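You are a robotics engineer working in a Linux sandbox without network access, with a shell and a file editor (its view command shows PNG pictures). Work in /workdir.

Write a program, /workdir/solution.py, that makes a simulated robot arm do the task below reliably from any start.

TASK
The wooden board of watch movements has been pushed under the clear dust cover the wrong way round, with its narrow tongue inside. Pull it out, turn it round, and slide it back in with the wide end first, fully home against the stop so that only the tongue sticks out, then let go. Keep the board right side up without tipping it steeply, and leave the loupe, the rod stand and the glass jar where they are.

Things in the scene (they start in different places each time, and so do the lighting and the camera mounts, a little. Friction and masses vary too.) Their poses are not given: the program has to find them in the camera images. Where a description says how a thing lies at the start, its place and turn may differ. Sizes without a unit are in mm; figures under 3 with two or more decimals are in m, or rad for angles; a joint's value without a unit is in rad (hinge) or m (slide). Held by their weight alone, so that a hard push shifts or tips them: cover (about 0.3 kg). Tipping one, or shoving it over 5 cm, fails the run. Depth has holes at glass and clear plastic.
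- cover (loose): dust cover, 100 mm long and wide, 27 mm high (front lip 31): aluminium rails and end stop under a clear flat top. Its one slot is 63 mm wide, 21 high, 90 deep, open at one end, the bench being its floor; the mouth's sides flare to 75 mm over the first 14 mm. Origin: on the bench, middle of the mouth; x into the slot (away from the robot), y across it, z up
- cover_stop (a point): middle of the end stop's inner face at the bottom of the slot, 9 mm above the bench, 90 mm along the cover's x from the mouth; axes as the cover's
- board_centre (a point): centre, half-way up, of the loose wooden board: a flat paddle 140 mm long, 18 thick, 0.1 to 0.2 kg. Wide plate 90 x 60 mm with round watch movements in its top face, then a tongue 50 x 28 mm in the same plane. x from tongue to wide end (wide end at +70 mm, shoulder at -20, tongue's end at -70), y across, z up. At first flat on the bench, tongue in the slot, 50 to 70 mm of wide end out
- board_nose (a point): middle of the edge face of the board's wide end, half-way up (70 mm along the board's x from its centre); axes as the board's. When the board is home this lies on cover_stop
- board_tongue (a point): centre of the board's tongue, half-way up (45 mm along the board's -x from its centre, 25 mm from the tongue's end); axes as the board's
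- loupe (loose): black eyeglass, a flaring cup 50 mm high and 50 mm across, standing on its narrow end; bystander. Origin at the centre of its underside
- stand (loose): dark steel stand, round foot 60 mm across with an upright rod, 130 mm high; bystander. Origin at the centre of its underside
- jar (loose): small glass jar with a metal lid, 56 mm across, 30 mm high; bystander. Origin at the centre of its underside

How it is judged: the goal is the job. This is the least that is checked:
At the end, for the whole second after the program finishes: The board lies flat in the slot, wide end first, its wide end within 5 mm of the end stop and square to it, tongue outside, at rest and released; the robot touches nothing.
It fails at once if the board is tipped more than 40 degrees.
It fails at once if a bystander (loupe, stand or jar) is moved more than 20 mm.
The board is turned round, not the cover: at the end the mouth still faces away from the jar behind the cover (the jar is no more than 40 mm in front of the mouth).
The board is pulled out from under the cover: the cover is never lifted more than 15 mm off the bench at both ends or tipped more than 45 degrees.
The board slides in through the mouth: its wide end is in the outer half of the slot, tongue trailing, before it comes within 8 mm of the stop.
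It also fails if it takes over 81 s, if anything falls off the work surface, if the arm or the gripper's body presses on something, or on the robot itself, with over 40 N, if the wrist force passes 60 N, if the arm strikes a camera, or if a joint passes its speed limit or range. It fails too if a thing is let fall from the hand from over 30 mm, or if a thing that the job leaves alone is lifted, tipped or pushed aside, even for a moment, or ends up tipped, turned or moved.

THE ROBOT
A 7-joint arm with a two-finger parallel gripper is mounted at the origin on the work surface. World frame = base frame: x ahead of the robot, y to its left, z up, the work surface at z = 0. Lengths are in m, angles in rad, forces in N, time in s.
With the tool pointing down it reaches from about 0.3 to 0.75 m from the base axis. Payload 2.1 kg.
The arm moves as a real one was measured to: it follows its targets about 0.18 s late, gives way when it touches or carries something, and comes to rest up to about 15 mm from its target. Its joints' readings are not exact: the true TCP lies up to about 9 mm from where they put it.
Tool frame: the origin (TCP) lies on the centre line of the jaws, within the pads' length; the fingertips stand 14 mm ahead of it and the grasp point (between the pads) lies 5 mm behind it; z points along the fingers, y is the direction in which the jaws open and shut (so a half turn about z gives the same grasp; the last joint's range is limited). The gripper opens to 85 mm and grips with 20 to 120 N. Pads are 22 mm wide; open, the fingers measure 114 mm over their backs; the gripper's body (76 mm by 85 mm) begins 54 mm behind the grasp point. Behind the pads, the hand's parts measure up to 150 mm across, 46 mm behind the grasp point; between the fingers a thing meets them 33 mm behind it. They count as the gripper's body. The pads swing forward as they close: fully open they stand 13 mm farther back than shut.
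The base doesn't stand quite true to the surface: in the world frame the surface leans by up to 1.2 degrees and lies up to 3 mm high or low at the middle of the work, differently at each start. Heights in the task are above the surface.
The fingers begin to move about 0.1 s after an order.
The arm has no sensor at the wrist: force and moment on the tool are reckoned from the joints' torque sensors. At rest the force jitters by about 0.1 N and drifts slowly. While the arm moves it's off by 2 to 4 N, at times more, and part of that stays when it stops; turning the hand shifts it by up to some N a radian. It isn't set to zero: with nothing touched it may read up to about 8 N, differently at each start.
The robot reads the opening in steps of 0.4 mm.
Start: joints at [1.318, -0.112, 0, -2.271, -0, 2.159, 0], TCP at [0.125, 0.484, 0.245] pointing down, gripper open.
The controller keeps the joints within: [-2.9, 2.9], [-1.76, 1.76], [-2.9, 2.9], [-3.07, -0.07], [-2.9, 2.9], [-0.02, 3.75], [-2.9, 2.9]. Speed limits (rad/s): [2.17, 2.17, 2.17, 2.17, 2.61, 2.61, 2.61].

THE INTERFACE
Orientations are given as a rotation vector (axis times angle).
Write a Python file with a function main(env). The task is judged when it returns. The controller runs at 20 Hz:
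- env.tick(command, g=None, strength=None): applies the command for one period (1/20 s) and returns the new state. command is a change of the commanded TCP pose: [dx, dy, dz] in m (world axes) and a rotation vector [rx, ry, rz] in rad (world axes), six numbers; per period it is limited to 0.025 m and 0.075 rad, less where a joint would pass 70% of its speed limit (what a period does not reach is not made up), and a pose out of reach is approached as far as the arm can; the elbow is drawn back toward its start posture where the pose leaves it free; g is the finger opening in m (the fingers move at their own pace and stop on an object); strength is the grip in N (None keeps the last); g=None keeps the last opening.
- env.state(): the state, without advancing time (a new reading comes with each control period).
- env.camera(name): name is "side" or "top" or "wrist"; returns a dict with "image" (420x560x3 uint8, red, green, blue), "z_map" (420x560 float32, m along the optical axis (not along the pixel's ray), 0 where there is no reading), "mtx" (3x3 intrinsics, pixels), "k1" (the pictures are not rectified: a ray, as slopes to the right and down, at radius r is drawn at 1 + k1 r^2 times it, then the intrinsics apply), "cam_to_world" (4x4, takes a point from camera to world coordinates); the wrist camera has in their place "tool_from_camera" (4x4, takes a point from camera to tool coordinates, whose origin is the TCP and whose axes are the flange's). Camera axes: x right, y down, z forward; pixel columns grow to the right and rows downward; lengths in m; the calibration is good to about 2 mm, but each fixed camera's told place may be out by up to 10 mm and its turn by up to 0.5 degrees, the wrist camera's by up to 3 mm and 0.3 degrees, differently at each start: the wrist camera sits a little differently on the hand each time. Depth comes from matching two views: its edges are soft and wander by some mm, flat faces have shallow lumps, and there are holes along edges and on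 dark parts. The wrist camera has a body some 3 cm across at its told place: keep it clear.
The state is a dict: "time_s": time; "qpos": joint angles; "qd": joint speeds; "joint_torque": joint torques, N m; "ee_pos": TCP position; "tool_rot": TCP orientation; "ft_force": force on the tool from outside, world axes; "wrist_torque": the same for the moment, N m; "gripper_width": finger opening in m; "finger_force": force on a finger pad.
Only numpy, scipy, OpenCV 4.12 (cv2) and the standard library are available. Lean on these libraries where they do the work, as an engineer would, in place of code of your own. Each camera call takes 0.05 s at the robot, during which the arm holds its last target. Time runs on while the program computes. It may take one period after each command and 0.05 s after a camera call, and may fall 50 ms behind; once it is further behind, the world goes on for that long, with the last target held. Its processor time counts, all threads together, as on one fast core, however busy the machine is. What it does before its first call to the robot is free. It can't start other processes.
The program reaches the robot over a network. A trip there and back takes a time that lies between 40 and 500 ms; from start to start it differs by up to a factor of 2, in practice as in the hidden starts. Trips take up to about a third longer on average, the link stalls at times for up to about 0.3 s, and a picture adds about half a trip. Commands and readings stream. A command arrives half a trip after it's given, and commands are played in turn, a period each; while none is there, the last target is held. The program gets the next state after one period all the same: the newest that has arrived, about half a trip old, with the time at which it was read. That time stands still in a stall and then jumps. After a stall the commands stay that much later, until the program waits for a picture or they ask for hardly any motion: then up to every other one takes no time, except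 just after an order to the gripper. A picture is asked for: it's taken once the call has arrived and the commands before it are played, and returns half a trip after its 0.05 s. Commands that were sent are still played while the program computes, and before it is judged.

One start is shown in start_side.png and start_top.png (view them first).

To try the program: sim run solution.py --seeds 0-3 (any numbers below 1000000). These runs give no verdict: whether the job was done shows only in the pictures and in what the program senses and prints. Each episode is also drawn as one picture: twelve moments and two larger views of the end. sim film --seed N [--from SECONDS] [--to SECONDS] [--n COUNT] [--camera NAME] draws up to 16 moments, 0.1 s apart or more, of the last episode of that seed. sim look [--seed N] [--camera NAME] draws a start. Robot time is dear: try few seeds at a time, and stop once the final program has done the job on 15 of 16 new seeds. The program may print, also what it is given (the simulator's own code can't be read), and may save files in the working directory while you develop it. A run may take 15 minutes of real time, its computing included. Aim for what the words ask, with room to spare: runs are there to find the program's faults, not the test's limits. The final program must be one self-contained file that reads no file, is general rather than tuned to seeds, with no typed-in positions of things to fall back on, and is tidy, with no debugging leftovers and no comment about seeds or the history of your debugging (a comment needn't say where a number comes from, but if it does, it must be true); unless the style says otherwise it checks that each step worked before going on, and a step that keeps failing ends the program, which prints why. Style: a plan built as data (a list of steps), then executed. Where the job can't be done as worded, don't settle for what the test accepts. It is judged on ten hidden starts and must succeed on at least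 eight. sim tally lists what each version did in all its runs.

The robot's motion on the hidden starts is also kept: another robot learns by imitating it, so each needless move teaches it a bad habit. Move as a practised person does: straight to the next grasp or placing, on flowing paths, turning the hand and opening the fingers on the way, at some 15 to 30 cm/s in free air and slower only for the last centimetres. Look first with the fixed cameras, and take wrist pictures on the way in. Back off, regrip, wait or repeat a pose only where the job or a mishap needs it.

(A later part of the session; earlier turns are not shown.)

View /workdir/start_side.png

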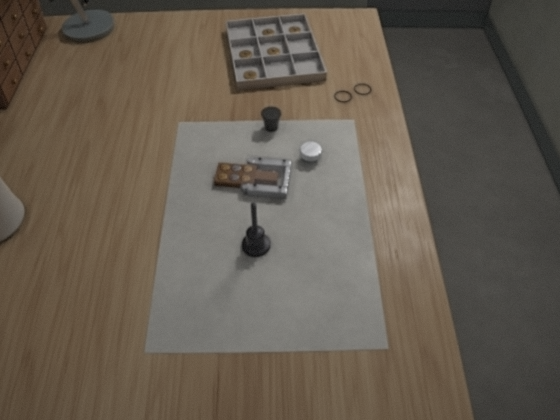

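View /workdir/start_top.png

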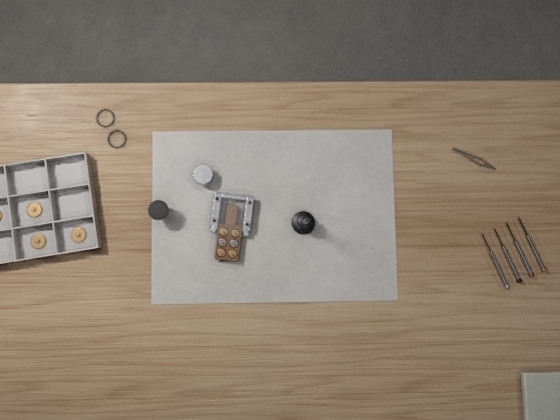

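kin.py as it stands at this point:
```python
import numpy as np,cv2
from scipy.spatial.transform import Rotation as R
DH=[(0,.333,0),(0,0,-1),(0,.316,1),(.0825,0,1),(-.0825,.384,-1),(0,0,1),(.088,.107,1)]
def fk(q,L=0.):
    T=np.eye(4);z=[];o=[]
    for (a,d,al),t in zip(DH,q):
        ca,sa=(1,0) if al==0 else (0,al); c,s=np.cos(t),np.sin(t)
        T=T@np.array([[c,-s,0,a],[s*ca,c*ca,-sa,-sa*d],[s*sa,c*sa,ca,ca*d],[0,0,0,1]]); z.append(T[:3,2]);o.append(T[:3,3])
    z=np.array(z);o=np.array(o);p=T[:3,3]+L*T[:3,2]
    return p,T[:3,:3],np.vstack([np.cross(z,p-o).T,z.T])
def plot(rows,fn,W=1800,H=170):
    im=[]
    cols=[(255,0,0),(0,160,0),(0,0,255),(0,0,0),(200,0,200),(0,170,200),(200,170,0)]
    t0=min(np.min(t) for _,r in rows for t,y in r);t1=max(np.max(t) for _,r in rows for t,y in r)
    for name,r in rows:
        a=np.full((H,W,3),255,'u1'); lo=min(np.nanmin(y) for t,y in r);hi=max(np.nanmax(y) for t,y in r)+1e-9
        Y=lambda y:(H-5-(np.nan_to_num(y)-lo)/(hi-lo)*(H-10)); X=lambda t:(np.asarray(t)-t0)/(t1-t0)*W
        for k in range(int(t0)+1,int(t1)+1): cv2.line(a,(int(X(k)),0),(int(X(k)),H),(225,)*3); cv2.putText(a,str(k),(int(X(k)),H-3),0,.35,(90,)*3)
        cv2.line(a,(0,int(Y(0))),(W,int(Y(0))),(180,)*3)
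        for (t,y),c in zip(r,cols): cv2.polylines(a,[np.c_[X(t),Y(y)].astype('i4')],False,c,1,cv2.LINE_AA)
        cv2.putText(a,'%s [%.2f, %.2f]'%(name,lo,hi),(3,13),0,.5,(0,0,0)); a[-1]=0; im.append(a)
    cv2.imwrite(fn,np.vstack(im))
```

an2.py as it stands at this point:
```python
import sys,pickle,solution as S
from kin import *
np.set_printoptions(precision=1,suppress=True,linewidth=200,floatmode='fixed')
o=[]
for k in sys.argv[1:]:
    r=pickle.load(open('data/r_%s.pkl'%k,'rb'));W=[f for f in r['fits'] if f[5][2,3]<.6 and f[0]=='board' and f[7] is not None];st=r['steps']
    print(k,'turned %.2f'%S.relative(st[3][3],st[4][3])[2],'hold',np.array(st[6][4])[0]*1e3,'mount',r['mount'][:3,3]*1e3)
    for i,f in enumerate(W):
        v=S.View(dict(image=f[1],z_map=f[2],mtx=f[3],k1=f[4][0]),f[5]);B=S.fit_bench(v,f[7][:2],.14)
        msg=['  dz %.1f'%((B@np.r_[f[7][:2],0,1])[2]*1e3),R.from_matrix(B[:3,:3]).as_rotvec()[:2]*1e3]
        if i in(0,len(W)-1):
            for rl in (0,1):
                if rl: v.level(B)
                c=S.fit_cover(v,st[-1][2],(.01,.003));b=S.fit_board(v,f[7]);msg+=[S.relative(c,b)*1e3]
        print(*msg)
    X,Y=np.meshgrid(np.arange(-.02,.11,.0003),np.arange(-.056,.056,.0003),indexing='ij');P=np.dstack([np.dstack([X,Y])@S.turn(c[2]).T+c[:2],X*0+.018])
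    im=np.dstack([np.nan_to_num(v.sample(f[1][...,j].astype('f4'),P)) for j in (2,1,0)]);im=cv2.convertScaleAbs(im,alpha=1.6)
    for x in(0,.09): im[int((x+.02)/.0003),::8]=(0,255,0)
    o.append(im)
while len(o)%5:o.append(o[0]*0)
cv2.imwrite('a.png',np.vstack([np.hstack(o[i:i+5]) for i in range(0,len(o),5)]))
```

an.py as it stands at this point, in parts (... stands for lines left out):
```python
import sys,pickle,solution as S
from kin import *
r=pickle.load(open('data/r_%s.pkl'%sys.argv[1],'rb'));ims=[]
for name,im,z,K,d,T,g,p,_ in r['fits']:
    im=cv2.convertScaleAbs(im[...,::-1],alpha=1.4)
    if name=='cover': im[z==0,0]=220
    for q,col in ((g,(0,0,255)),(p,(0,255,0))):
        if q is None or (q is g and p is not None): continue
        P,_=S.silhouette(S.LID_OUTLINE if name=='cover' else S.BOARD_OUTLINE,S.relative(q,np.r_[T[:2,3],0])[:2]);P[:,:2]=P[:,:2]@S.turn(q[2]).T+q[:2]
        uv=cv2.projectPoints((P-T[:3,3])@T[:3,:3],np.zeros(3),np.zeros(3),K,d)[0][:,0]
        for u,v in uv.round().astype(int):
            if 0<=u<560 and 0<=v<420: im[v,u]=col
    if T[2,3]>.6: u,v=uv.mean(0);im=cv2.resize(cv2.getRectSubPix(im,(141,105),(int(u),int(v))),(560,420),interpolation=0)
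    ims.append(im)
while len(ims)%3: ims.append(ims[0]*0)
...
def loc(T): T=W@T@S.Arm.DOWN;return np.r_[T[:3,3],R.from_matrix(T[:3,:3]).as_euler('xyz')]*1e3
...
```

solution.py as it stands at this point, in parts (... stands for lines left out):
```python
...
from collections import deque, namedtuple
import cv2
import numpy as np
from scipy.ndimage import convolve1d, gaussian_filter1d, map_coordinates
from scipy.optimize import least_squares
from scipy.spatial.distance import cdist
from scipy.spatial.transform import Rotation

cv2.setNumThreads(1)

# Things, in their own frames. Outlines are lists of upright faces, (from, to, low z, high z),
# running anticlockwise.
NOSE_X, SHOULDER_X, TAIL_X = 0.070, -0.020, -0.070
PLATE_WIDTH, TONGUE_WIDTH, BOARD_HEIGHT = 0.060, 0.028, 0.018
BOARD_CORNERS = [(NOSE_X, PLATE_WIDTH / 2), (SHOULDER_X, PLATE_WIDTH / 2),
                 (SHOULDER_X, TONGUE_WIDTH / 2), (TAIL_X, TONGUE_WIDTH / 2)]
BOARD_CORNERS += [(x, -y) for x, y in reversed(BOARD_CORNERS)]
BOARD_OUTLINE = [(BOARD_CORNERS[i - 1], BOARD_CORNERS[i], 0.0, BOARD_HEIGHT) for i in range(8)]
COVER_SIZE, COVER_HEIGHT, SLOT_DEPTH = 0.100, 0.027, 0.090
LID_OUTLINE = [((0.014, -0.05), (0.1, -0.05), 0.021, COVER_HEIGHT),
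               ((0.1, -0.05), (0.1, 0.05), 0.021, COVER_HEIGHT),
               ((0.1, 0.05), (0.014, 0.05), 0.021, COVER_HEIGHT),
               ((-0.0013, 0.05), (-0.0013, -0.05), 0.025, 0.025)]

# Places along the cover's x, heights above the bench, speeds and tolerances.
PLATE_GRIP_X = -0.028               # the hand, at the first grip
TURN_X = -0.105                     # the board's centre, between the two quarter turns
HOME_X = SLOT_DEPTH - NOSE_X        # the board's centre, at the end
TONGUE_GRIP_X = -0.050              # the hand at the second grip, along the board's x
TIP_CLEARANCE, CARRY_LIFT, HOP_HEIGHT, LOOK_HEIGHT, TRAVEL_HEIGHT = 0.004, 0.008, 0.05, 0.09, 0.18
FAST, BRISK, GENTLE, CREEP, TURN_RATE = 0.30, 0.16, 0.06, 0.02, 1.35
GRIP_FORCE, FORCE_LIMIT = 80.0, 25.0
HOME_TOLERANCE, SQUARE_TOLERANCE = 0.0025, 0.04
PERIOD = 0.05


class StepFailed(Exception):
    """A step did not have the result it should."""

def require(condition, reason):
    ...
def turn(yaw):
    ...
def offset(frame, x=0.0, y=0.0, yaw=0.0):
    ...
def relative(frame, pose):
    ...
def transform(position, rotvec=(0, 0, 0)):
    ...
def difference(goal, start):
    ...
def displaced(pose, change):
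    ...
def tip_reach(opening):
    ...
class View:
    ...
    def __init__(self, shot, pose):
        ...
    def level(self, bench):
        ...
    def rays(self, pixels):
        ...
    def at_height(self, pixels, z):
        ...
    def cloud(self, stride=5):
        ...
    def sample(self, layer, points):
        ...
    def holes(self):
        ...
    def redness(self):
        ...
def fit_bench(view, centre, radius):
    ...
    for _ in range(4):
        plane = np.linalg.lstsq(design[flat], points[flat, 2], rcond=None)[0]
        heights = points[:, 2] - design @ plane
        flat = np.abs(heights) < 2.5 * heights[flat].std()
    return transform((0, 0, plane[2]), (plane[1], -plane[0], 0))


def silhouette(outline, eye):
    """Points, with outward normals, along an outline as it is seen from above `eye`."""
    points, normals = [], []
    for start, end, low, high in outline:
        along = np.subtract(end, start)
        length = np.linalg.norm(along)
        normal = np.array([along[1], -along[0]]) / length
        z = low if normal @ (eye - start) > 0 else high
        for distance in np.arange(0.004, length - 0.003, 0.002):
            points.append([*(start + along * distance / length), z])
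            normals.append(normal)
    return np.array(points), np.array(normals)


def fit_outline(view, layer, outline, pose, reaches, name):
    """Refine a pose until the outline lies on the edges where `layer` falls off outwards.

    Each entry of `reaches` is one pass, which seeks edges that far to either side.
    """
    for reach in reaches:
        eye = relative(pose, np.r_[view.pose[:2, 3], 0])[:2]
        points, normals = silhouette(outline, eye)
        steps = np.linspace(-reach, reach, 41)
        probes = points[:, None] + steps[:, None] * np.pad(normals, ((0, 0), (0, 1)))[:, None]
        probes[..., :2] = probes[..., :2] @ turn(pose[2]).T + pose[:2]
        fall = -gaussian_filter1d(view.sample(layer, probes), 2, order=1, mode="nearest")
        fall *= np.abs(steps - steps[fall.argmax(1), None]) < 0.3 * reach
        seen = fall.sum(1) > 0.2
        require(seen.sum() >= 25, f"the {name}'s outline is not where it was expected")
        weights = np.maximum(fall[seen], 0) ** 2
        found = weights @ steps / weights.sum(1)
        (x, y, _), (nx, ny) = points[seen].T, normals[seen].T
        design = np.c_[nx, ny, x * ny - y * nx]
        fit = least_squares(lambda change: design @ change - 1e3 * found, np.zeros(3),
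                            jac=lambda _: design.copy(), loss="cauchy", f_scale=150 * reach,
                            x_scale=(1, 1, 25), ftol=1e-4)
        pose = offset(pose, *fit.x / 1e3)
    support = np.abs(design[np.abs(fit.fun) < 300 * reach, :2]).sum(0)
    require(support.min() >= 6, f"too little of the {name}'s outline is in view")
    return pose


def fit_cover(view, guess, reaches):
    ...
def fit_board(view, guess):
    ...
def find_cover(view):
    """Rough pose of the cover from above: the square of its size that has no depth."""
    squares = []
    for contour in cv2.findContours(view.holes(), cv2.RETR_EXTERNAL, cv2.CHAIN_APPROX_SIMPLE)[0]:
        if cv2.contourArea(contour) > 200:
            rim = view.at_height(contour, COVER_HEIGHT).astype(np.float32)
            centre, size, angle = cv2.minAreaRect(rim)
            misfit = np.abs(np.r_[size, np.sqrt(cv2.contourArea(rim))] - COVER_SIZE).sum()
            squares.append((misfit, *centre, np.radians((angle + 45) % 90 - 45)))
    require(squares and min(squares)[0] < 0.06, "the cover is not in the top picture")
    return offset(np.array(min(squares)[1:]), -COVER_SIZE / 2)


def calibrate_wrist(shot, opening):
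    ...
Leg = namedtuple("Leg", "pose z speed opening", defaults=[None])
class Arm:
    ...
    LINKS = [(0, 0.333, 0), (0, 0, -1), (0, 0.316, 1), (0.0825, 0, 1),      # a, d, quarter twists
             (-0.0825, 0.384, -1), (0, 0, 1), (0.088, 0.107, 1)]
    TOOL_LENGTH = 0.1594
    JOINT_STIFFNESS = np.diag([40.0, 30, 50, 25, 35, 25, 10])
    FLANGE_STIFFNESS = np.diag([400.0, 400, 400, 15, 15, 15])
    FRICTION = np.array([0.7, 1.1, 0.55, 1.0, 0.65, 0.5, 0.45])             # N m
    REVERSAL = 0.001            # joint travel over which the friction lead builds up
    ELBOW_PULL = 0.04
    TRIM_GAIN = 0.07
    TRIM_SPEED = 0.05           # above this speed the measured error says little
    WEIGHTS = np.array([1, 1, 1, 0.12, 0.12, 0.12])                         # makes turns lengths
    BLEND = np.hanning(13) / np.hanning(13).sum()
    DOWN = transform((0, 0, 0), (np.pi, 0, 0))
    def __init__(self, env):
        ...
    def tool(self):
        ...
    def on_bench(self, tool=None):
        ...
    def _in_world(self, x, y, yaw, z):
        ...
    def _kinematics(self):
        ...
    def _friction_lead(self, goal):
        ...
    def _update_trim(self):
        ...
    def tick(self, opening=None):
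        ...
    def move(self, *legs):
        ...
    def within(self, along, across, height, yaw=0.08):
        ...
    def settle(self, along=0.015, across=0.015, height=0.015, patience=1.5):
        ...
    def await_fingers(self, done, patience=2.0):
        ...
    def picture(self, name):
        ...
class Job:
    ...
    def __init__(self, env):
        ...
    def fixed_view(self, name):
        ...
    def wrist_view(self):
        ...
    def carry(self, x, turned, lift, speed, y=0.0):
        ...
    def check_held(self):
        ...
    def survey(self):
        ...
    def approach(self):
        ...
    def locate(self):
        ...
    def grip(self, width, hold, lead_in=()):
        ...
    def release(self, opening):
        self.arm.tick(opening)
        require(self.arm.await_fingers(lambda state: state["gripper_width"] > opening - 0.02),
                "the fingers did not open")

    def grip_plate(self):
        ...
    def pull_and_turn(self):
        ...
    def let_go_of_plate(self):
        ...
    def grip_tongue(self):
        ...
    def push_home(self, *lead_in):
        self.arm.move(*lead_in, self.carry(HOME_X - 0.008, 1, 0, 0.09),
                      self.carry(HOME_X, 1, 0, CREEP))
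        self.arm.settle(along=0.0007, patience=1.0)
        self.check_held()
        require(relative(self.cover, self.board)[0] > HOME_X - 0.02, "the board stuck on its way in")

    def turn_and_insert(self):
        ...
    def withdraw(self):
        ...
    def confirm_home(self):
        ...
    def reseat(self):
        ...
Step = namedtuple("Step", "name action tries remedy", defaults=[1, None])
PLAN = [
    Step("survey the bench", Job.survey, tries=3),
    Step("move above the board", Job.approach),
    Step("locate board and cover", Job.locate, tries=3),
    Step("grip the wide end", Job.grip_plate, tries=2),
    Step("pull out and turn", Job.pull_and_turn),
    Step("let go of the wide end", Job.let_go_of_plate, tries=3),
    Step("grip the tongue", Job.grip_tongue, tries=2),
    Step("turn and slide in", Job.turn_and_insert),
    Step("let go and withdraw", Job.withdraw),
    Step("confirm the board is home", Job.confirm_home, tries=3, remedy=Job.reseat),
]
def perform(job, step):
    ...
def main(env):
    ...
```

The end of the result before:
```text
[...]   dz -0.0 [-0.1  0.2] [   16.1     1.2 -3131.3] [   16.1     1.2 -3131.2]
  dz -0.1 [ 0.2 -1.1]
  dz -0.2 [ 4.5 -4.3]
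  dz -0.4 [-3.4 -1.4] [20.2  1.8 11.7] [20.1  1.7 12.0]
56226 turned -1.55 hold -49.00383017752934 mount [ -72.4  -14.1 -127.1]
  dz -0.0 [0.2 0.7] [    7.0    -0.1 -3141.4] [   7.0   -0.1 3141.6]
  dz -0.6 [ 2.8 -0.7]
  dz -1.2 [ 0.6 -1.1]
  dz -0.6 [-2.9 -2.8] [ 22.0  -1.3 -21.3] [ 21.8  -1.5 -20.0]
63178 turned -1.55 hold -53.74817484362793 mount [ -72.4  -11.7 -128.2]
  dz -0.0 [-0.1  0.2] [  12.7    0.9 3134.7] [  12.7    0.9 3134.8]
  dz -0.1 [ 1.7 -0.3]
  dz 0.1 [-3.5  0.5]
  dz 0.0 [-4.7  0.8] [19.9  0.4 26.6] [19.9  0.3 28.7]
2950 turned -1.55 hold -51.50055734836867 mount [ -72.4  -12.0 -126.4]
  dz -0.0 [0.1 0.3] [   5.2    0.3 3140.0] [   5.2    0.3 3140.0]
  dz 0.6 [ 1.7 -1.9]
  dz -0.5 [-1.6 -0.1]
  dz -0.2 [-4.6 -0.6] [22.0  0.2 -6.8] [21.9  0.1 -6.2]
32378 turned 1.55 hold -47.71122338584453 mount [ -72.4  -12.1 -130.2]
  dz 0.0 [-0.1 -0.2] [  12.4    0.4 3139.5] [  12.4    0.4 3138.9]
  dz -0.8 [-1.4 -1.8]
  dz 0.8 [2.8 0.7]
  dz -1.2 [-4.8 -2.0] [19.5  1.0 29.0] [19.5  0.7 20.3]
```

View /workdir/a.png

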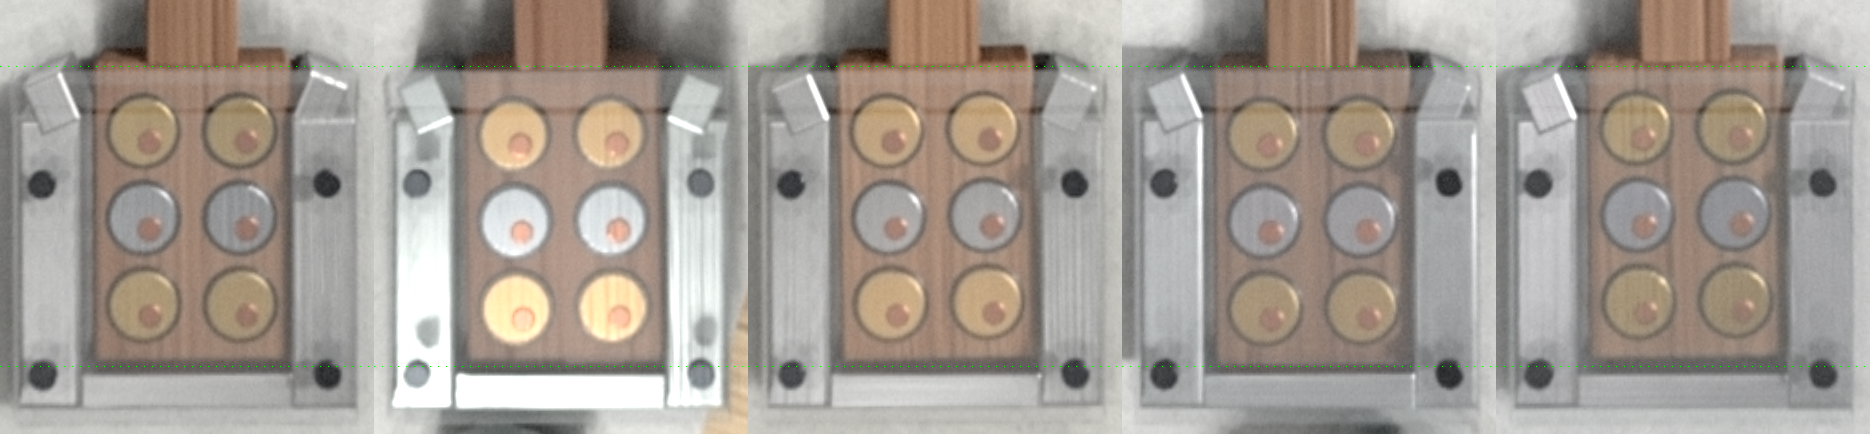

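```bash
cd /workdir; cat > an3.py <<'E'
import sys,pickle,solution as S
from kin import *
np.set_printoptions(precision=1,suppress=True,linewidth=200,floatmode='fixed')
rows=[]
for k in sys.argv[1:]:
    r=pickle.load(open('data/r_%s.pkl'%k,'rb'));W=[f for f in r['fits'] if f[5][2,3]<.6 and f[0]=='board' and f[7] is not None];o=[]
    for f in (W[0],W[2],W[3]):
        v=S.View(dict(image=f[1],z_map=f[2],mtx=f[3],k1=f[4][0]),f[5]);b=S.fit_board(v,f[6])
        X,Y=np.meshgrid(np.arange(-.08,.08,.00025),np.arange(-.038,.038,.00025),indexing='ij');P=np.dstack([np.dstack([X,Y])@S.turn(b[2]).T+b[:2],X*0+.018])
        im=cv2.convertScaleAbs(np.dstack([np.nan_to_num(v.sample(f[1][...,j].astype('f4'),P)) for j in (2,1,0)]),alpha=1.6)
        rd=cv2.cvtColor(np.clip(np.nan_to_num(v.sample(v.redness(),P))*200+40,0,255).astype('u1'),cv2.COLOR_GRAY2BGR)
        e=S.relative(b,np.r_[f[5][:2,3],0])[:2];Q,_=S.silhouette(S.BOARD_OUTLINE,e);H=f[5][2,3];Q=e+(Q[:,:2]-e)*(H-.018)/(H-Q[:,2:])
        for a in(im,rd):
            for x,y in Q: cv2.circle(a,(int(round((y+.038)/.00025)),int(round((x+.08)/.00025))),1,(0,255,0),-1)
        o+=[im,rd]
    rows.append(np.hstack(o))
cv2.imwrite('a.png',np.vstack(rows))
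E
python3 an3.py 56226 63178
```

View /workdir/a.png

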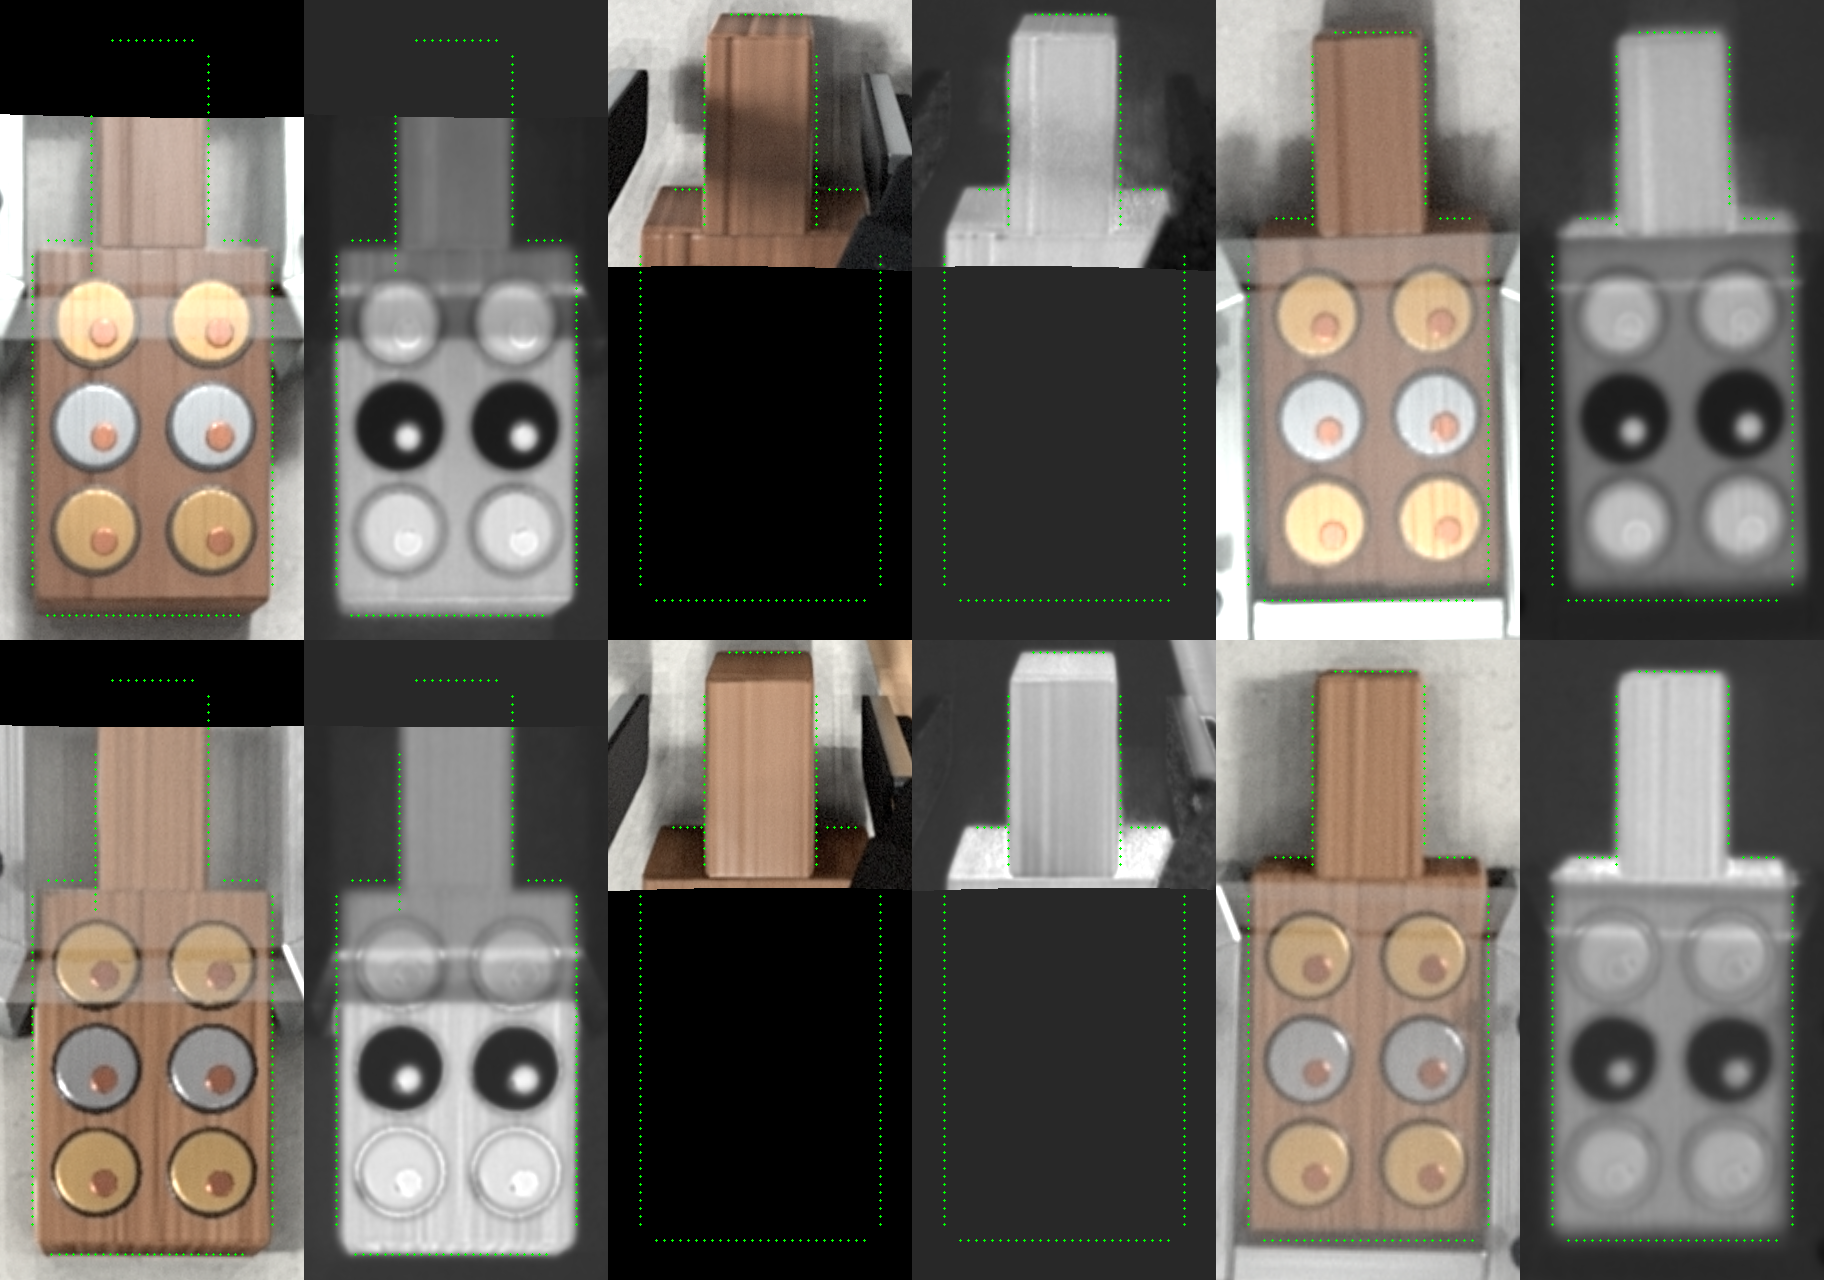

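```bash
cd /workdir; python3 - <<'E'
s=open('solution.py').read()
def rep(a,b):
    global s
    assert s.count(a)==1,a
    s=s.replace(a,b)
rep("fall.sum(1) > 0.2","fall.sum(1) > 0.07")
rep("def silhouette(outline, eye):\n    \"\"\"Points, with outward normals, along an outline as it is seen from above `eye`.","def silhouette(outline, eye):\n    \"\"\"Points, with outward normals, along an outline as it is seen from `eye`.")
rep("for start, end, low, high in outline","for start, end, low, high, radius in outline")
rep("""        z = low if normal @ (eye - start) > 0 else high
""","""        ahead = normal @ (eye[:2] - start)
        z = low if ahead > 0 else high
        slope = abs(ahead) / (eye[2] - z)
        inset = radius * (1 + slope - np.hypot(1, slope)) * normal
""")
rep("start + along * distance / length), z]","start + along * distance / length - inset), z]")
rep("eye = relative(pose, np.r_[view.pose[:2, 3], 0])[:2]","eye = np.r_[turn(-pose[2]) @ (view.pose[:2, 3] - pose[:2]), view.pose[2, 3]]")
rep("(from, to, low z, high z),\n# running anticlockwise.","running anticlockwise:\n# (from, to, low z, high z, radius of the edges).")
rep("BOARD_OUTLINE = [(BOARD_CORNERS[i - 1], BOARD_CORNERS[i], 0.0, BOARD_HEIGHT) for i in range(8)]","BOARD_OUTLINE = [(BOARD_CORNERS[i - 1], BOARD_CORNERS[i], 0.0, BOARD_HEIGHT, 0.002)\n                 for i in range(len(BOARD_CORNERS))]")
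s=s.replace("0.021, COVER_HEIGHT)","0.021, COVER_HEIGHT, 0)").replace("0.025, 0.025)]","0.025, 0.025, 0)]")
open('solution.py','w').write(s)
s=open('an.py').read();rep("S.relative(q,np.r_[T[:2,3],0])[:2]","np.r_[S.relative(q,np.r_[T[:2,3],0])[:2],T[2,3]]");open('an.py','w').write(s)
E
cat > an4.py <<'E'
import sys,pickle,solution as S
from kin import *
from scipy.ndimage import gaussian_filter1d as G
np.set_printoptions(precision=1,suppress=True,linewidth=200,floatmode='fixed')
def faces(v,layer,out,p):
    e=np.r_[S.relative(p,v.pose[:3,3])[:2],v.pose[2,3]];o=[];st=np.linspace(-.003,.003,41)
    for f in out:
        P,N=S.silhouette([f],e);Q=P[:,None]+st[:,None]*np.pad(N,((0,0),(0,1)))[:,None];Q[...,:2]=Q[...,:2]@S.turn(p[2]).T+p[:2]
        g=-G(v.sample(layer,Q),2,order=1,mode='nearest');m=g.sum(1)>.07;w=np.maximum(g[m],0)**2
        o.append(np.median(w@st/w.sum(1))*1e3 if m.sum()>2 else np.nan)
    return np.array(o)
print('board: nose side shoulder tside tail tside shoulder side; cover: side back side front')
for k in sys.argv[1:]:
    r=pickle.load(open('data/r_%s.pkl'%k,'rb'));print(k)
    for f in r['fits']:
        if f[5][2,3]>.6: continue
        v=S.View(dict(image=f[1],z_map=f[2],mtx=f[3],k1=f[4][0]),f[5])
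        if f[0]=='cover': c=S.fit_cover(v,f[6],f[8]);print('  c',faces(v,v.holes().astype('f4'),S.LID_OUTLINE,c))
        else: b=S.fit_board(v,f[6]);print('  b',faces(v,v.redness(),S.BOARD_OUTLINE,b),S.relative(c,b)*1e3)
E
python3 an4.py 95397 56226 63178 2950 32378
```

```text
board: nose side shoulder tside tail tside shoulder side; cover: side back side front
95397
  c [-0.2  nan -0.2  0.0]
  b [-0.2 -0.2 -0.7  0.0  nan -0.5 -0.6 -0.3] [   15.6     0.9 -3128.7]
  b [ 0.0 -0.3  nan  nan  nan  nan  nan -0.3] [   14.9     2.1 -3134.1]
  b [ nan  nan  0.1 -0.4 -0.1 -0.1  0.1  nan] [-109.3    3.5 1587.3]
  c [-0.2  0.0 -0.2  0.1]
  b [-0.2 -0.8 -0.2 -0.3 -0.4 -0.2  0.1 -0.4] [19.6  1.3  4.5]
56226
  c [-0.3  nan -0.3 -0.0]
  b [-0.3 -0.2 -0.3 -0.9  nan -0.2 -1.0 -0.1] [   6.5   -0.5 3133.4]
  b [-0.0 -0.6  nan  nan  nan  nan  nan -0.3] [    7.0     1.6 -3135.1]
  b [ nan  nan -0.1 -0.5 -0.1 -0.3  1.2  nan] [-109.6    0.0 1628.3]
  c [-0.4 -0.2 -0.4 -0.2]
  b [ 0.0 -0.3 -0.4 -0.1 -1.6 -0.3 -0.8 -0.1] [19.5  0.4 13.8]
63178
  c [-0.5  nan -0.4 -0.0]
  b [-0.1 -0.2 -1.1 -0.1  nan -0.4 -1.0 -0.4] [  12.2    0.5 3138.8]
  b [ 0.0 -0.2  nan  nan  nan  nan  nan -0.6] [  11.8    1.7 3135.8]
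  b [ nan  nan  0.3 -0.2 -0.1  0.0  0.3  nan] [-107.9    6.0 1584.2]
  c [-0.3 -0.0 -0.3  0.0]
  b [-0.5 -0.3 -0.3 -0.4 -0.3 -0.1 -0.0 -0.2] [19.3  0.0 21.7]
2950
  c [-0.1  nan -0.1  0.0]
  b [ 0.6 -0.3 -2.1 -0.3  nan -0.3 -2.0 -0.4] [    4.9    -0.0 -3138.1]
  b [-0.1 -0.3  nan  nan  nan  nan  nan -0.3] [   6.7    1.2 3139.6]
  b [ nan  nan  0.1 -0.2 -0.2  0.0  0.2  nan] [-108.2    3.8 1592.1]
  c [-0.2  0.1 -0.2  0.1]
  b [-0.4 -0.7  0.6 -1.0  0.1  0.0  0.4 -0.1] [21.5  0.9 10.1]
32378
  c [-0.2  nan -0.2 -0.0]
  b [-0.5 -0.3 -0.7 -0.2  nan -0.4 -0.6 -0.5] [  11.9    0.0 3141.5]
  b [-0.0 -0.2  nan  nan  nan  nan  nan -1.0] [   12.3     1.7 -3137.8]
  b [ nan  nan -0.1 -0.2  0.1 -0.0  0.1 -0.0] [ -104.8     2.8 -1569.7]
  c [-0.4 -0.2 -0.4 -0.1]
  b [-0.3 -1.3 -0.7 -0.6 -1.4 -0.1 -0.6 -0.3] [18.2  0.7 18.8]
```

```bash
cd /workdir; sed -i 's/0.0, BOARD_HEIGHT, 0.002)/0.0, BOARD_HEIGHT, 0.003)/; s/self.carry(HOME_X, 1, 0, CREEP)/self.carry(HOME_X + OVERTRAVEL, 1, 0, CREEP)/; s/^HOME_TOLERANCE, SQUARE_TOLERANCE = 0.0025, 0.04/OVERTRAVEL = 0.003                  # beyond home, so that the board does meet the stop\nHOME_TOLERANCE, SQUARE_TOLERANCE = 0.0025, 0.05/' solution.py; cat solution.py tail.py > dev.py; sim run dev.py --seeds 2; sim run dev.py --seeds 0;  python3 an2.py 95397 63178 2950; python3 an4.py 95397 63178 2950
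```

View /workdir/a.png

```text
seed 2: ran (22.1 s)
  peaks (forces smoothed over 0.04 s; joint_speed as a share of its limit): {'wrist_N': 12.98, 'joint_speed': 0.56}
  printed:
    The board is home: -1.4 mm from the stop, 0.0 degrees askew.
    cover shift [ 1.6 -0.2  8.3]
    key 63178 times [0.5, 4.3, 4.5, 6.4, 9.1, 9.4, 13.8, 18.3, 20.2, 20.5]
    c[ 0.7 -0.2 -0.5] c[ 2.5 10.4  4.0] c[-0.3 -4.5 14.6] b[-2.0 -0.4 -2.5] b[ 0.5 -0.9 -4.5] c[-0.2  0.2 -0.7] b[2.6 2.4 8.1] c[ 2.8 -3.5 15.3] b[ 1.9 -1.9 16.9] c[ 1.6 -0.2  8.3]
seed 2 drawn, picture: /workdir/pics/film_13_2.png
1 run
seed 0: ran (22.07 s)
  peaks (forces smoothed over 0.04 s; joint_speed as a share of its limit): {'wrist_N': 13.42, 'joint_speed': 0.53}
  printed:
    The board is home: -1.3 mm from the stop, 0.3 degrees askew.
    cover shift [ 2.3 -0.5 10.9]
    key 95397 times [0.7, 4.2, 4.5, 6.4, 9.2, 9.6, 13.8, 18.4, 20.2, 20.5]
    c[ 0.7 -0.2  5.2] c[-9.1 -2.7  1.3] c[ 1.9 -4.6 17.3] b[-5.5 -0.8 12.7] b[ 0.9 -1.3 -3.6] c[-0.2  0.1  2.7] b[1.5 1.9 5.3] c[ 4.3 -3.1  9.3] b[ 3.8 -2.5 14.8] c[ 2.3 -0.5 10.9]
seed 0 drawn, picture: /workdir/pics/film_14_0.png
1 run
95397 turned -1.57 hold -50.328513053563206 mount [ -72.4  -11.2 -126.7]
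  dz -0.0 [-0.2  0.1] [   15.5     0.8 -3128.9] [   15.5     0.8 -3128.8]
  dz -0.1 [ 0.2 -1.2]
  dz -0.2 [ 4.4 -4.3]
  dz -0.5 [-3.0 -1.4] [21.3  0.6  5.5] [21.1  0.6  6.7]
63178 turned -1.55 hold -51.77281847258796 mount [ -72.4  -11.7 -128.2]
  dz -0.0 [-0.1  0.2] [  12.0    0.4 3139.1] [  12.0    0.4 3139.2]
  dz -0.1 [ 1.7 -0.3]
  dz 0.1 [-3.4  0.4]
  dz 0.0 [-4.9  1.1] [21.4  1.2  0.7] [21.4  1.1  2.5]
2950 turned -1.55 hold -51.50055734836867 mount [ -72.4  -12.0 -126.4]
  dz -0.0 [0.1 0.3] [    4.8    -0.1 -3137.3] [    4.8    -0.1 -3137.3]
  dz 0.6 [ 1.7 -1.9]
  dz -0.5 [-1.6 -0.1]
  dz -0.2 [-4.6 -0.6] [21.6  0.7  9.7] [21.6  0.7 10.8]
board: nose side shoulder tside tail tside shoulder side; cover: side back side front
95397
  c [-0.2  nan -0.2  0.0]
  b [-0.2 -0.1 -0.2  0.1  nan -0.4 -0.1 -0.1] [   15.5     0.8 -3128.9]
  b [ 0.0 -0.1  nan  nan  nan  nan  nan -0.0] [   14.6     2.1 -3132.6]
  b [ nan  nan  0.1 -0.2 -0.2 -0.1  0.3  nan] [-109.2    2.1 1588.7]
  c [-0.3  0.0 -0.3  0.0]
  b [ 0.3 -0.2  0.4 -0.2  0.2 -0.1  0.8 -0.2] [21.3  0.6  5.6]
63178
  c [-0.4  nan -0.4  0.0]
  b [-0.2 -0.2 -0.5  0.0  nan -0.3 -0.4 -0.2] [  12.0    0.4 3139.1]
  b [ 0.0 -0.2  nan  nan  nan  nan  nan -0.2] [  11.5    1.4 3134.7]
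  b [ nan  nan  0.0 -0.0 -0.2  0.1  0.7  nan] [-108.4    4.7 1590.1]
  c [-0.3 -0.1 -0.3 -0.2]
  b [ 0.2 -0.4  0.5 -0.4  0.2 -0.1  0.5 -0.2] [21.4  1.2  0.7]
2950
  c [-0.1  nan -0.1  0.0]
  b [ 0.6 -0.2 -1.8 -0.2  nan -0.2 -1.7 -0.2] [    4.8    -0.1 -3137.3]
  b [-0.1 -0.1  nan  nan  nan  nan  nan -0.1] [   6.4    1.1 3138.6]
  b [ nan  nan  0.2 -0.1 -0.2  0.1  0.3  nan] [-108.0    3.5 1588.9]
  c [-0.2  0.1 -0.2  0.1]
  b [-0.3 -0.6  0.9 -0.9  0.4  0.0  0.8 -0.1] [21.6  0.8  9.7]
```

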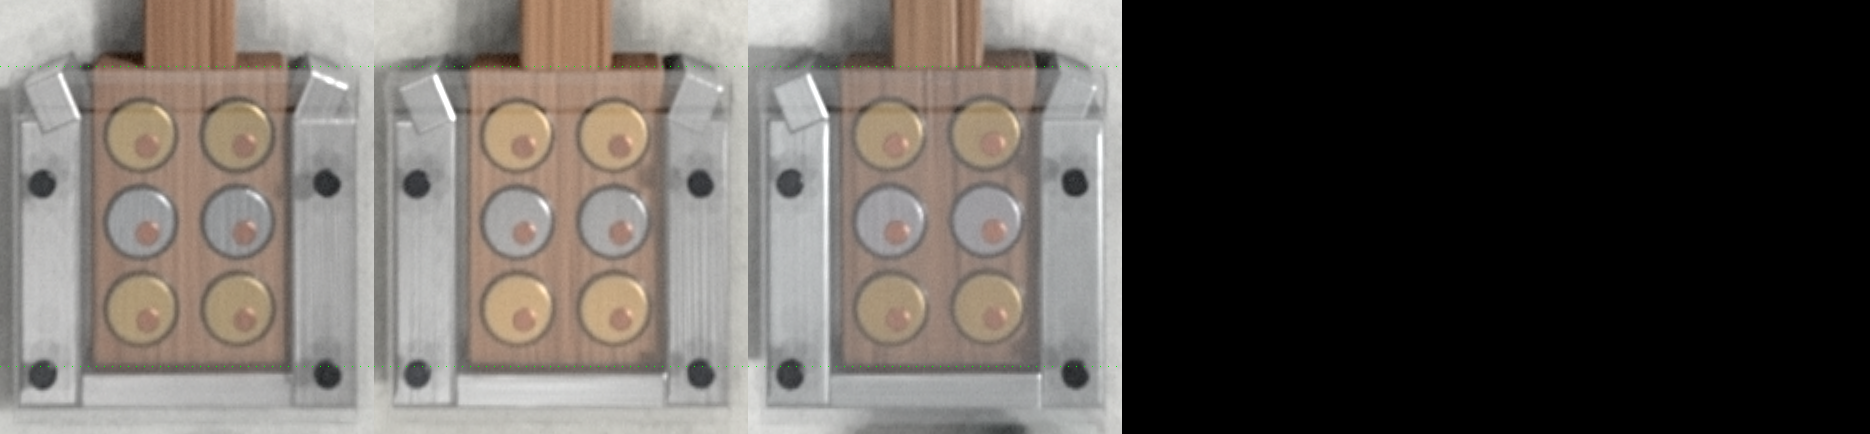

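```bash
cd /workdir; python3 - <<'E'
s=open('solution.py').read()
def rep(a,b):
    global s
    assert s.count(a)==1,a
    s=s.replace(a,b)
a=s.index("LID_OUTLINE = ");b=s.index("\n# Places along")
s=s[:a]+'''LID_OUTLINE = [((0.013, -0.05), (0.0987, -0.05), 0.021, COVER_HEIGHT, 0),
               ((0.0987, -0.05), (0.0987, 0.05), 0.021, COVER_HEIGHT, 0),
               ((0.0987, 0.05), (0.013, 0.05), 0.021, COVER_HEIGHT, 0),
               ((-0.0026, 0.05), (-0.0026, -0.05), 0.025, 0.025, 0)]      # the raised lip
'''+s[b:]
rep("OVERTRAVEL = 0.003 ","OVERTRAVEL = 0.001 ")
rep("along=0.0007, patience=1.0","along=OVERTRAVEL + 0.0004, patience=1.0")
rep('''        self.arm.tick(opening)
        require(self.arm.await_fingers(lambda state: state["gripper_width"] > opening - 0.02),''','''        self.arm.tick(opening)
        require(self.arm.await_fingers(lambda state: state["gripper_width"] > opening - 0.022),''')
open('solution.py','w').write(s)
E
for i in $(seq 10 39); do sim look --seed $i --camera top; done > looks.txt; python3 - <<'E'
import cv2,numpy as np
f=[l.split()[-1] for l in open('/workdir/looks.txt')];o=[]
for i,n in enumerate(f):
    im=cv2.resize(cv2.imread(n),(560,420))[105:320,95:455].copy();cv2.putText(im,str(i+10),(3,15),0,.6,(0,0,255),2);o.append(im)
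cv2.imwrite('/workdir/a.png',np.vstack([np.hstack(o[i:i+5]) for i in range(0,30,5)]))
E
```

View /workdir/a.png

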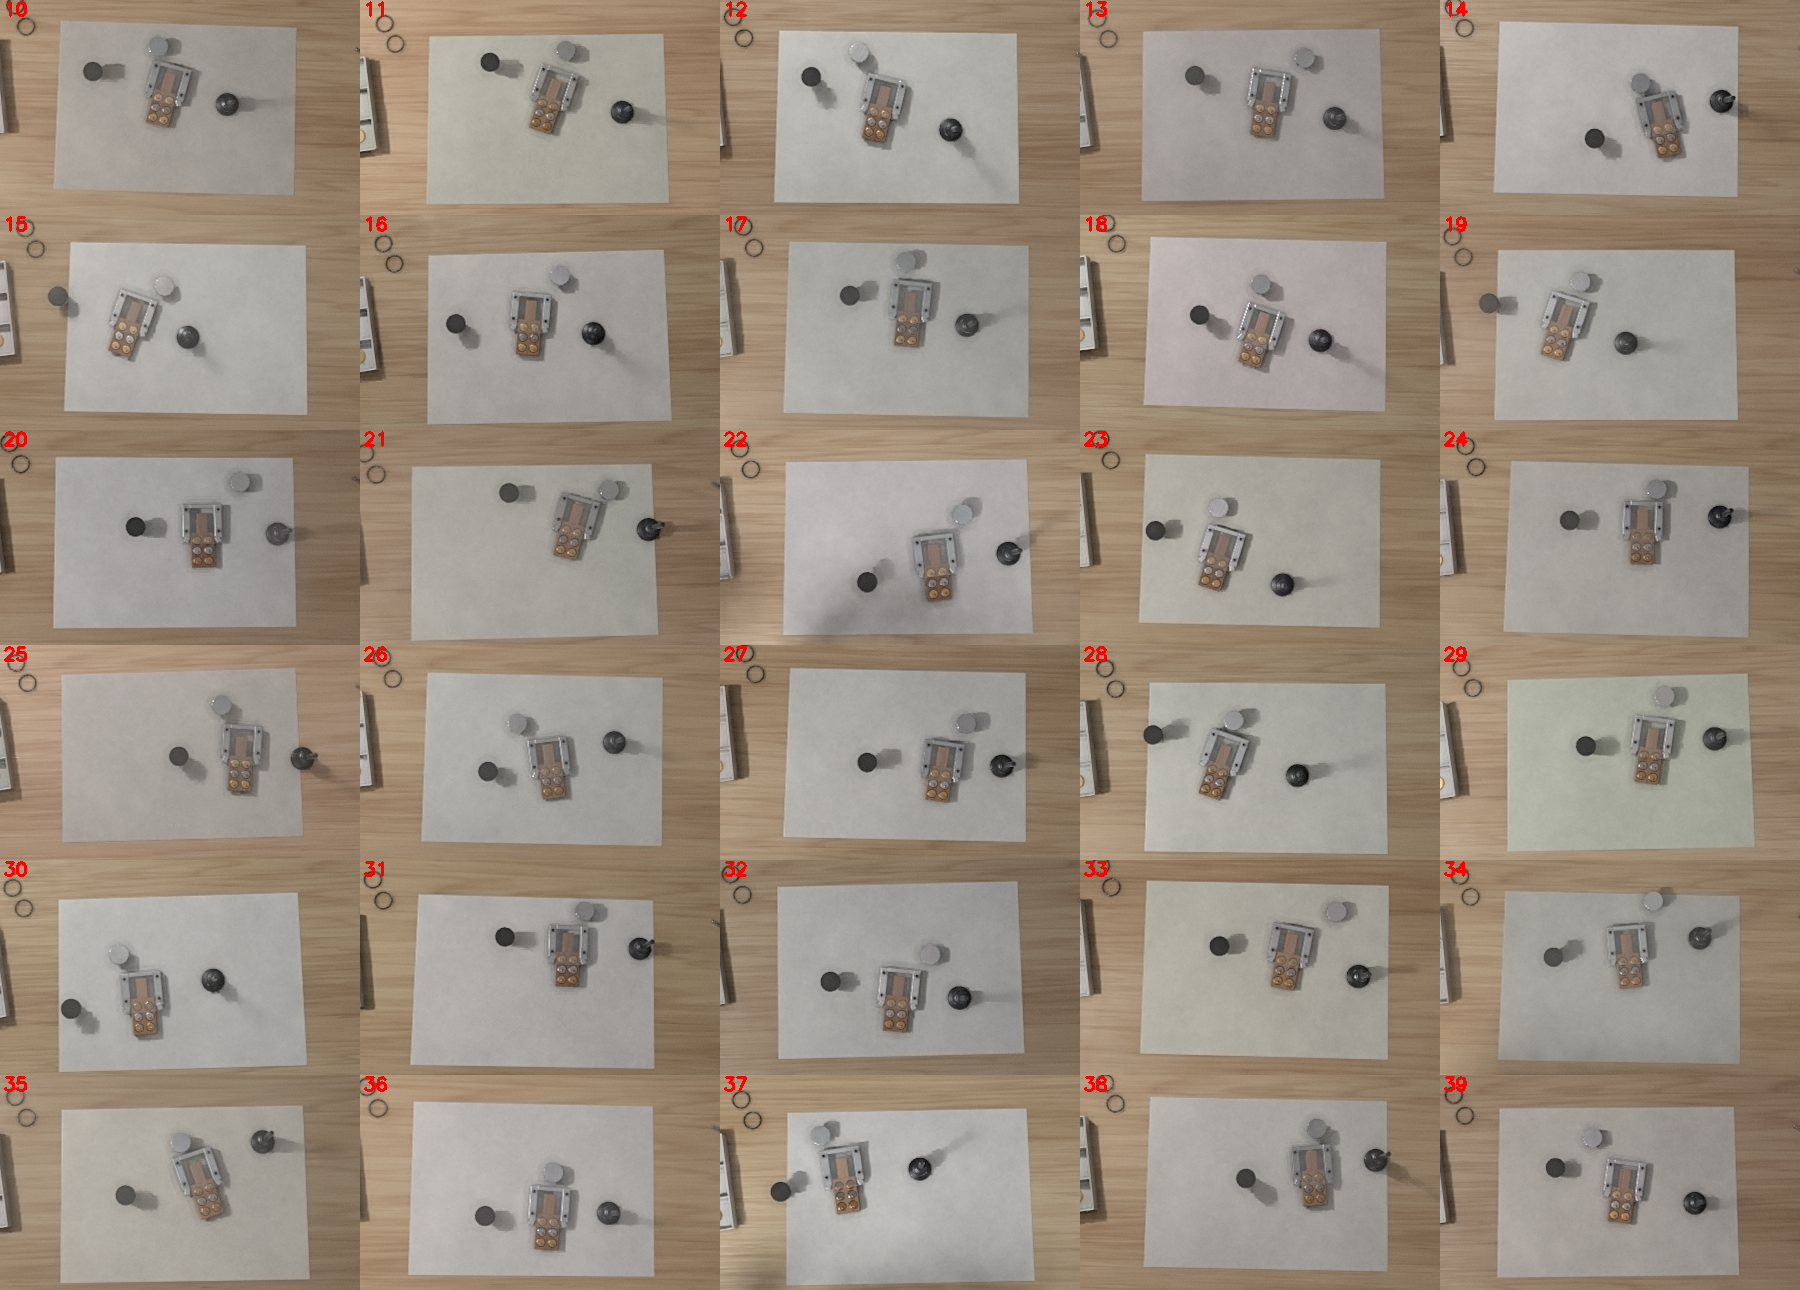

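```bash
cd /workdir; python3 - <<'E'
s=open('solution.py').read()
def rep(a,b):
    global s
    assert s.count(a)==1,a
    s=s.replace(a,b)
rep('''    squares = []
    for contour in cv2.findContours(view.holes(),''','''    solid = cv2.morphologyEx(view.holes(), cv2.MORPH_CLOSE, np.ones((5, 5), np.uint8))
    disc = cv2.getStructuringElement(cv2.MORPH_ELLIPSE, (13, 13))
    solid = cv2.morphologyEx(solid, cv2.MORPH_OPEN, disc)       # drops the jar's glass rim
    squares = []
    for contour in cv2.findContours(solid,''')
open('solution.py','w').write(s)
E
cat solution.py tail.py > dev.py; sim run dev.py --seeds 14,35,36,22 | tee out.txt
cat > an5.py <<'E'
import sys,pickle,solution as S
from kin import *
o=[];o2=[]
for k in sys.argv[1:]:
    r=pickle.load(open('data/r_%s.pkl'%k,'rb'))
    for f,oo in (([f for f in r['fits'] if f[5][2,3]<.6 and f[0]=='cover'][-1],o),(r['fits'][0],o2)):
        v=S.View(dict(image=f[1],z_map=f[2],mtx=f[3],k1=f[4][0]),f[5]);c=f[7]
        X,Y=np.meshgrid(np.arange(.06,.18,.0004),np.arange(-.09,.09,.0004),indexing='ij');P=np.dstack([np.dstack([X,Y])@S.turn(c[2]).T+c[:2],X*0+.027])
        im=cv2.convertScaleAbs(np.dstack([np.nan_to_num(v.sample(f[1][...,j].astype('f4'),P)) for j in (2,1,0)]),alpha=1.3)
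        if oo is o2: im[v.sample((f[2]==0).astype('f4'),P)>.5,0]=255
        for x in(.0987,.1087): im[int((x-.06)/.0004),::6]=(0,255,0)
        oo.append(im)
cv2.imwrite('a.png',np.vstack([np.hstack(o),np.hstack(o2)]))
E
python3 an5.py $(awk '/key/{print $2}' out.txt)
```

View /workdir/a.png

```text
seed 14: ran (22.14 s)
  peaks (forces smoothed over 0.04 s; joint_speed as a share of its limit): {'wrist_N': 14.58, 'joint_speed': 0.55}
  printed:
    The board is home: -0.8 mm from the stop, 0.3 degrees askew.
    cover shift [ 1.7 -0.7 12.8]
    key 82963 times [0.7, 4.4, 4.7, 6.7, 9.4, 9.8, 14.3, 18.6, 20.3, 20.5]
    c[ 2.0  0.1 -8.1] c[-0.1 -7.9  0.8] c[  3.9 -12.5   9.2] b[-1.0 -0.1 10.3] b[-0.5 -0.8  1.9] c[ 0.0  0.2 -2.1] b[ 0.8  3.0 -5.2] c[ 0.7 -3.7  8.9] b[ 1.9 -1.8 16.6] c[ 1.7 -0.7 12.8]
seed 35: ran (21.84 s)
  peaks (forces smoothed over 0.04 s; joint_speed as a share of its limit): {'wrist_N': 11.93, 'joint_speed': 0.52}
  printed:
    The board is home: -0.5 mm from the stop, 0.9 degrees askew.
    cover shift [ 0.3  0.1 -0.9]
    key 89793 times [0.5, 4.1, 4.4, 6.7, 9.3, 9.6, 14.1, 17.9, 19.9, 20.3]
    c[ 2.1 -0.2  6.1] c[-3.0  3.0  0.2] c[ 4.6 -3.9 14.1] b[ 8.4  0.7 16.2] b[ 0.9 -0.9 -4.6] c[ 0.0  0.0 -0.3] b[ 1.3  3.3 -8.7] c[ 1.2 -3.2  1.1] b[ 1.7 -2.2 19.5] c[ 0.3  0.1 -0.9]
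seed 36: ran (21.94 s)
  peaks (forces smoothed over 0.04 s; joint_speed as a share of its limit): {'wrist_N': 16.23, 'joint_speed': 0.58}
  printed:
    The board is home: -0.2 mm from the stop, 0.3 degrees askew.
    cover shift [ 0.9 -0.3  4.0]
    key 24969 times [0.8, 4.5, 4.8, 6.9, 9.6, 10.1, 14.4, 18.2, 20.0, 20.3]
    c[ 1.9 -0.2  2.0] c[-2.7  5.7  5.7] c[ 6.9  4.7 12.6] b[-1.7 -0.1 15.8] b[-0.3 -0.6 -7.9] c[-0.0  0.0 -0.6] b[-2.8  2.4 -8.0] c[ 1.4 -3.9 14.2] b[ 2.0 -2.0 15.6] c[ 0.9 -0.3  4.0]
seed 22: ran (22.14 s)
  peaks (forces smoothed over 0.04 s; joint_speed as a share of its limit): {'wrist_N': 13.61, 'joint_speed': 0.56}
  printed:
    The board is home: 1.8 mm from the stop, 0.8 degrees askew.
    cover shift [-0.5 -0.9 11.6]
    key 1073 times [0.7, 4.4, 4.7, 7.7, 10.4, 10.7, 14.9, 18.5, 20.2, 20.5]
    c[ 2.0  0.2 -3.1] c[-0.1  6.4  1.3] c[ 7.6 -0.2 21.6] b[-0.8 -0.9 15.6] b[ 3.4 -0.3 -2.8] c[-0.5 -1.1 11.9] b[-0.9  3.5 -6.5] c[ 3.3 -3.5 10.3] b[ 1.2 -1.5 20.1] c[-0.5 -0.9 11.6]
seed 14 drawn, picture: /workdir/pics/film_18_14.png
seed 22 drawn, picture: /workdir/pics/film_18_22.png
seed 35 drawn, picture: /workdir/pics/film_18_35.png
seed 36 drawn, picture: /workdir/pics/film_18_36.png
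4 run
```

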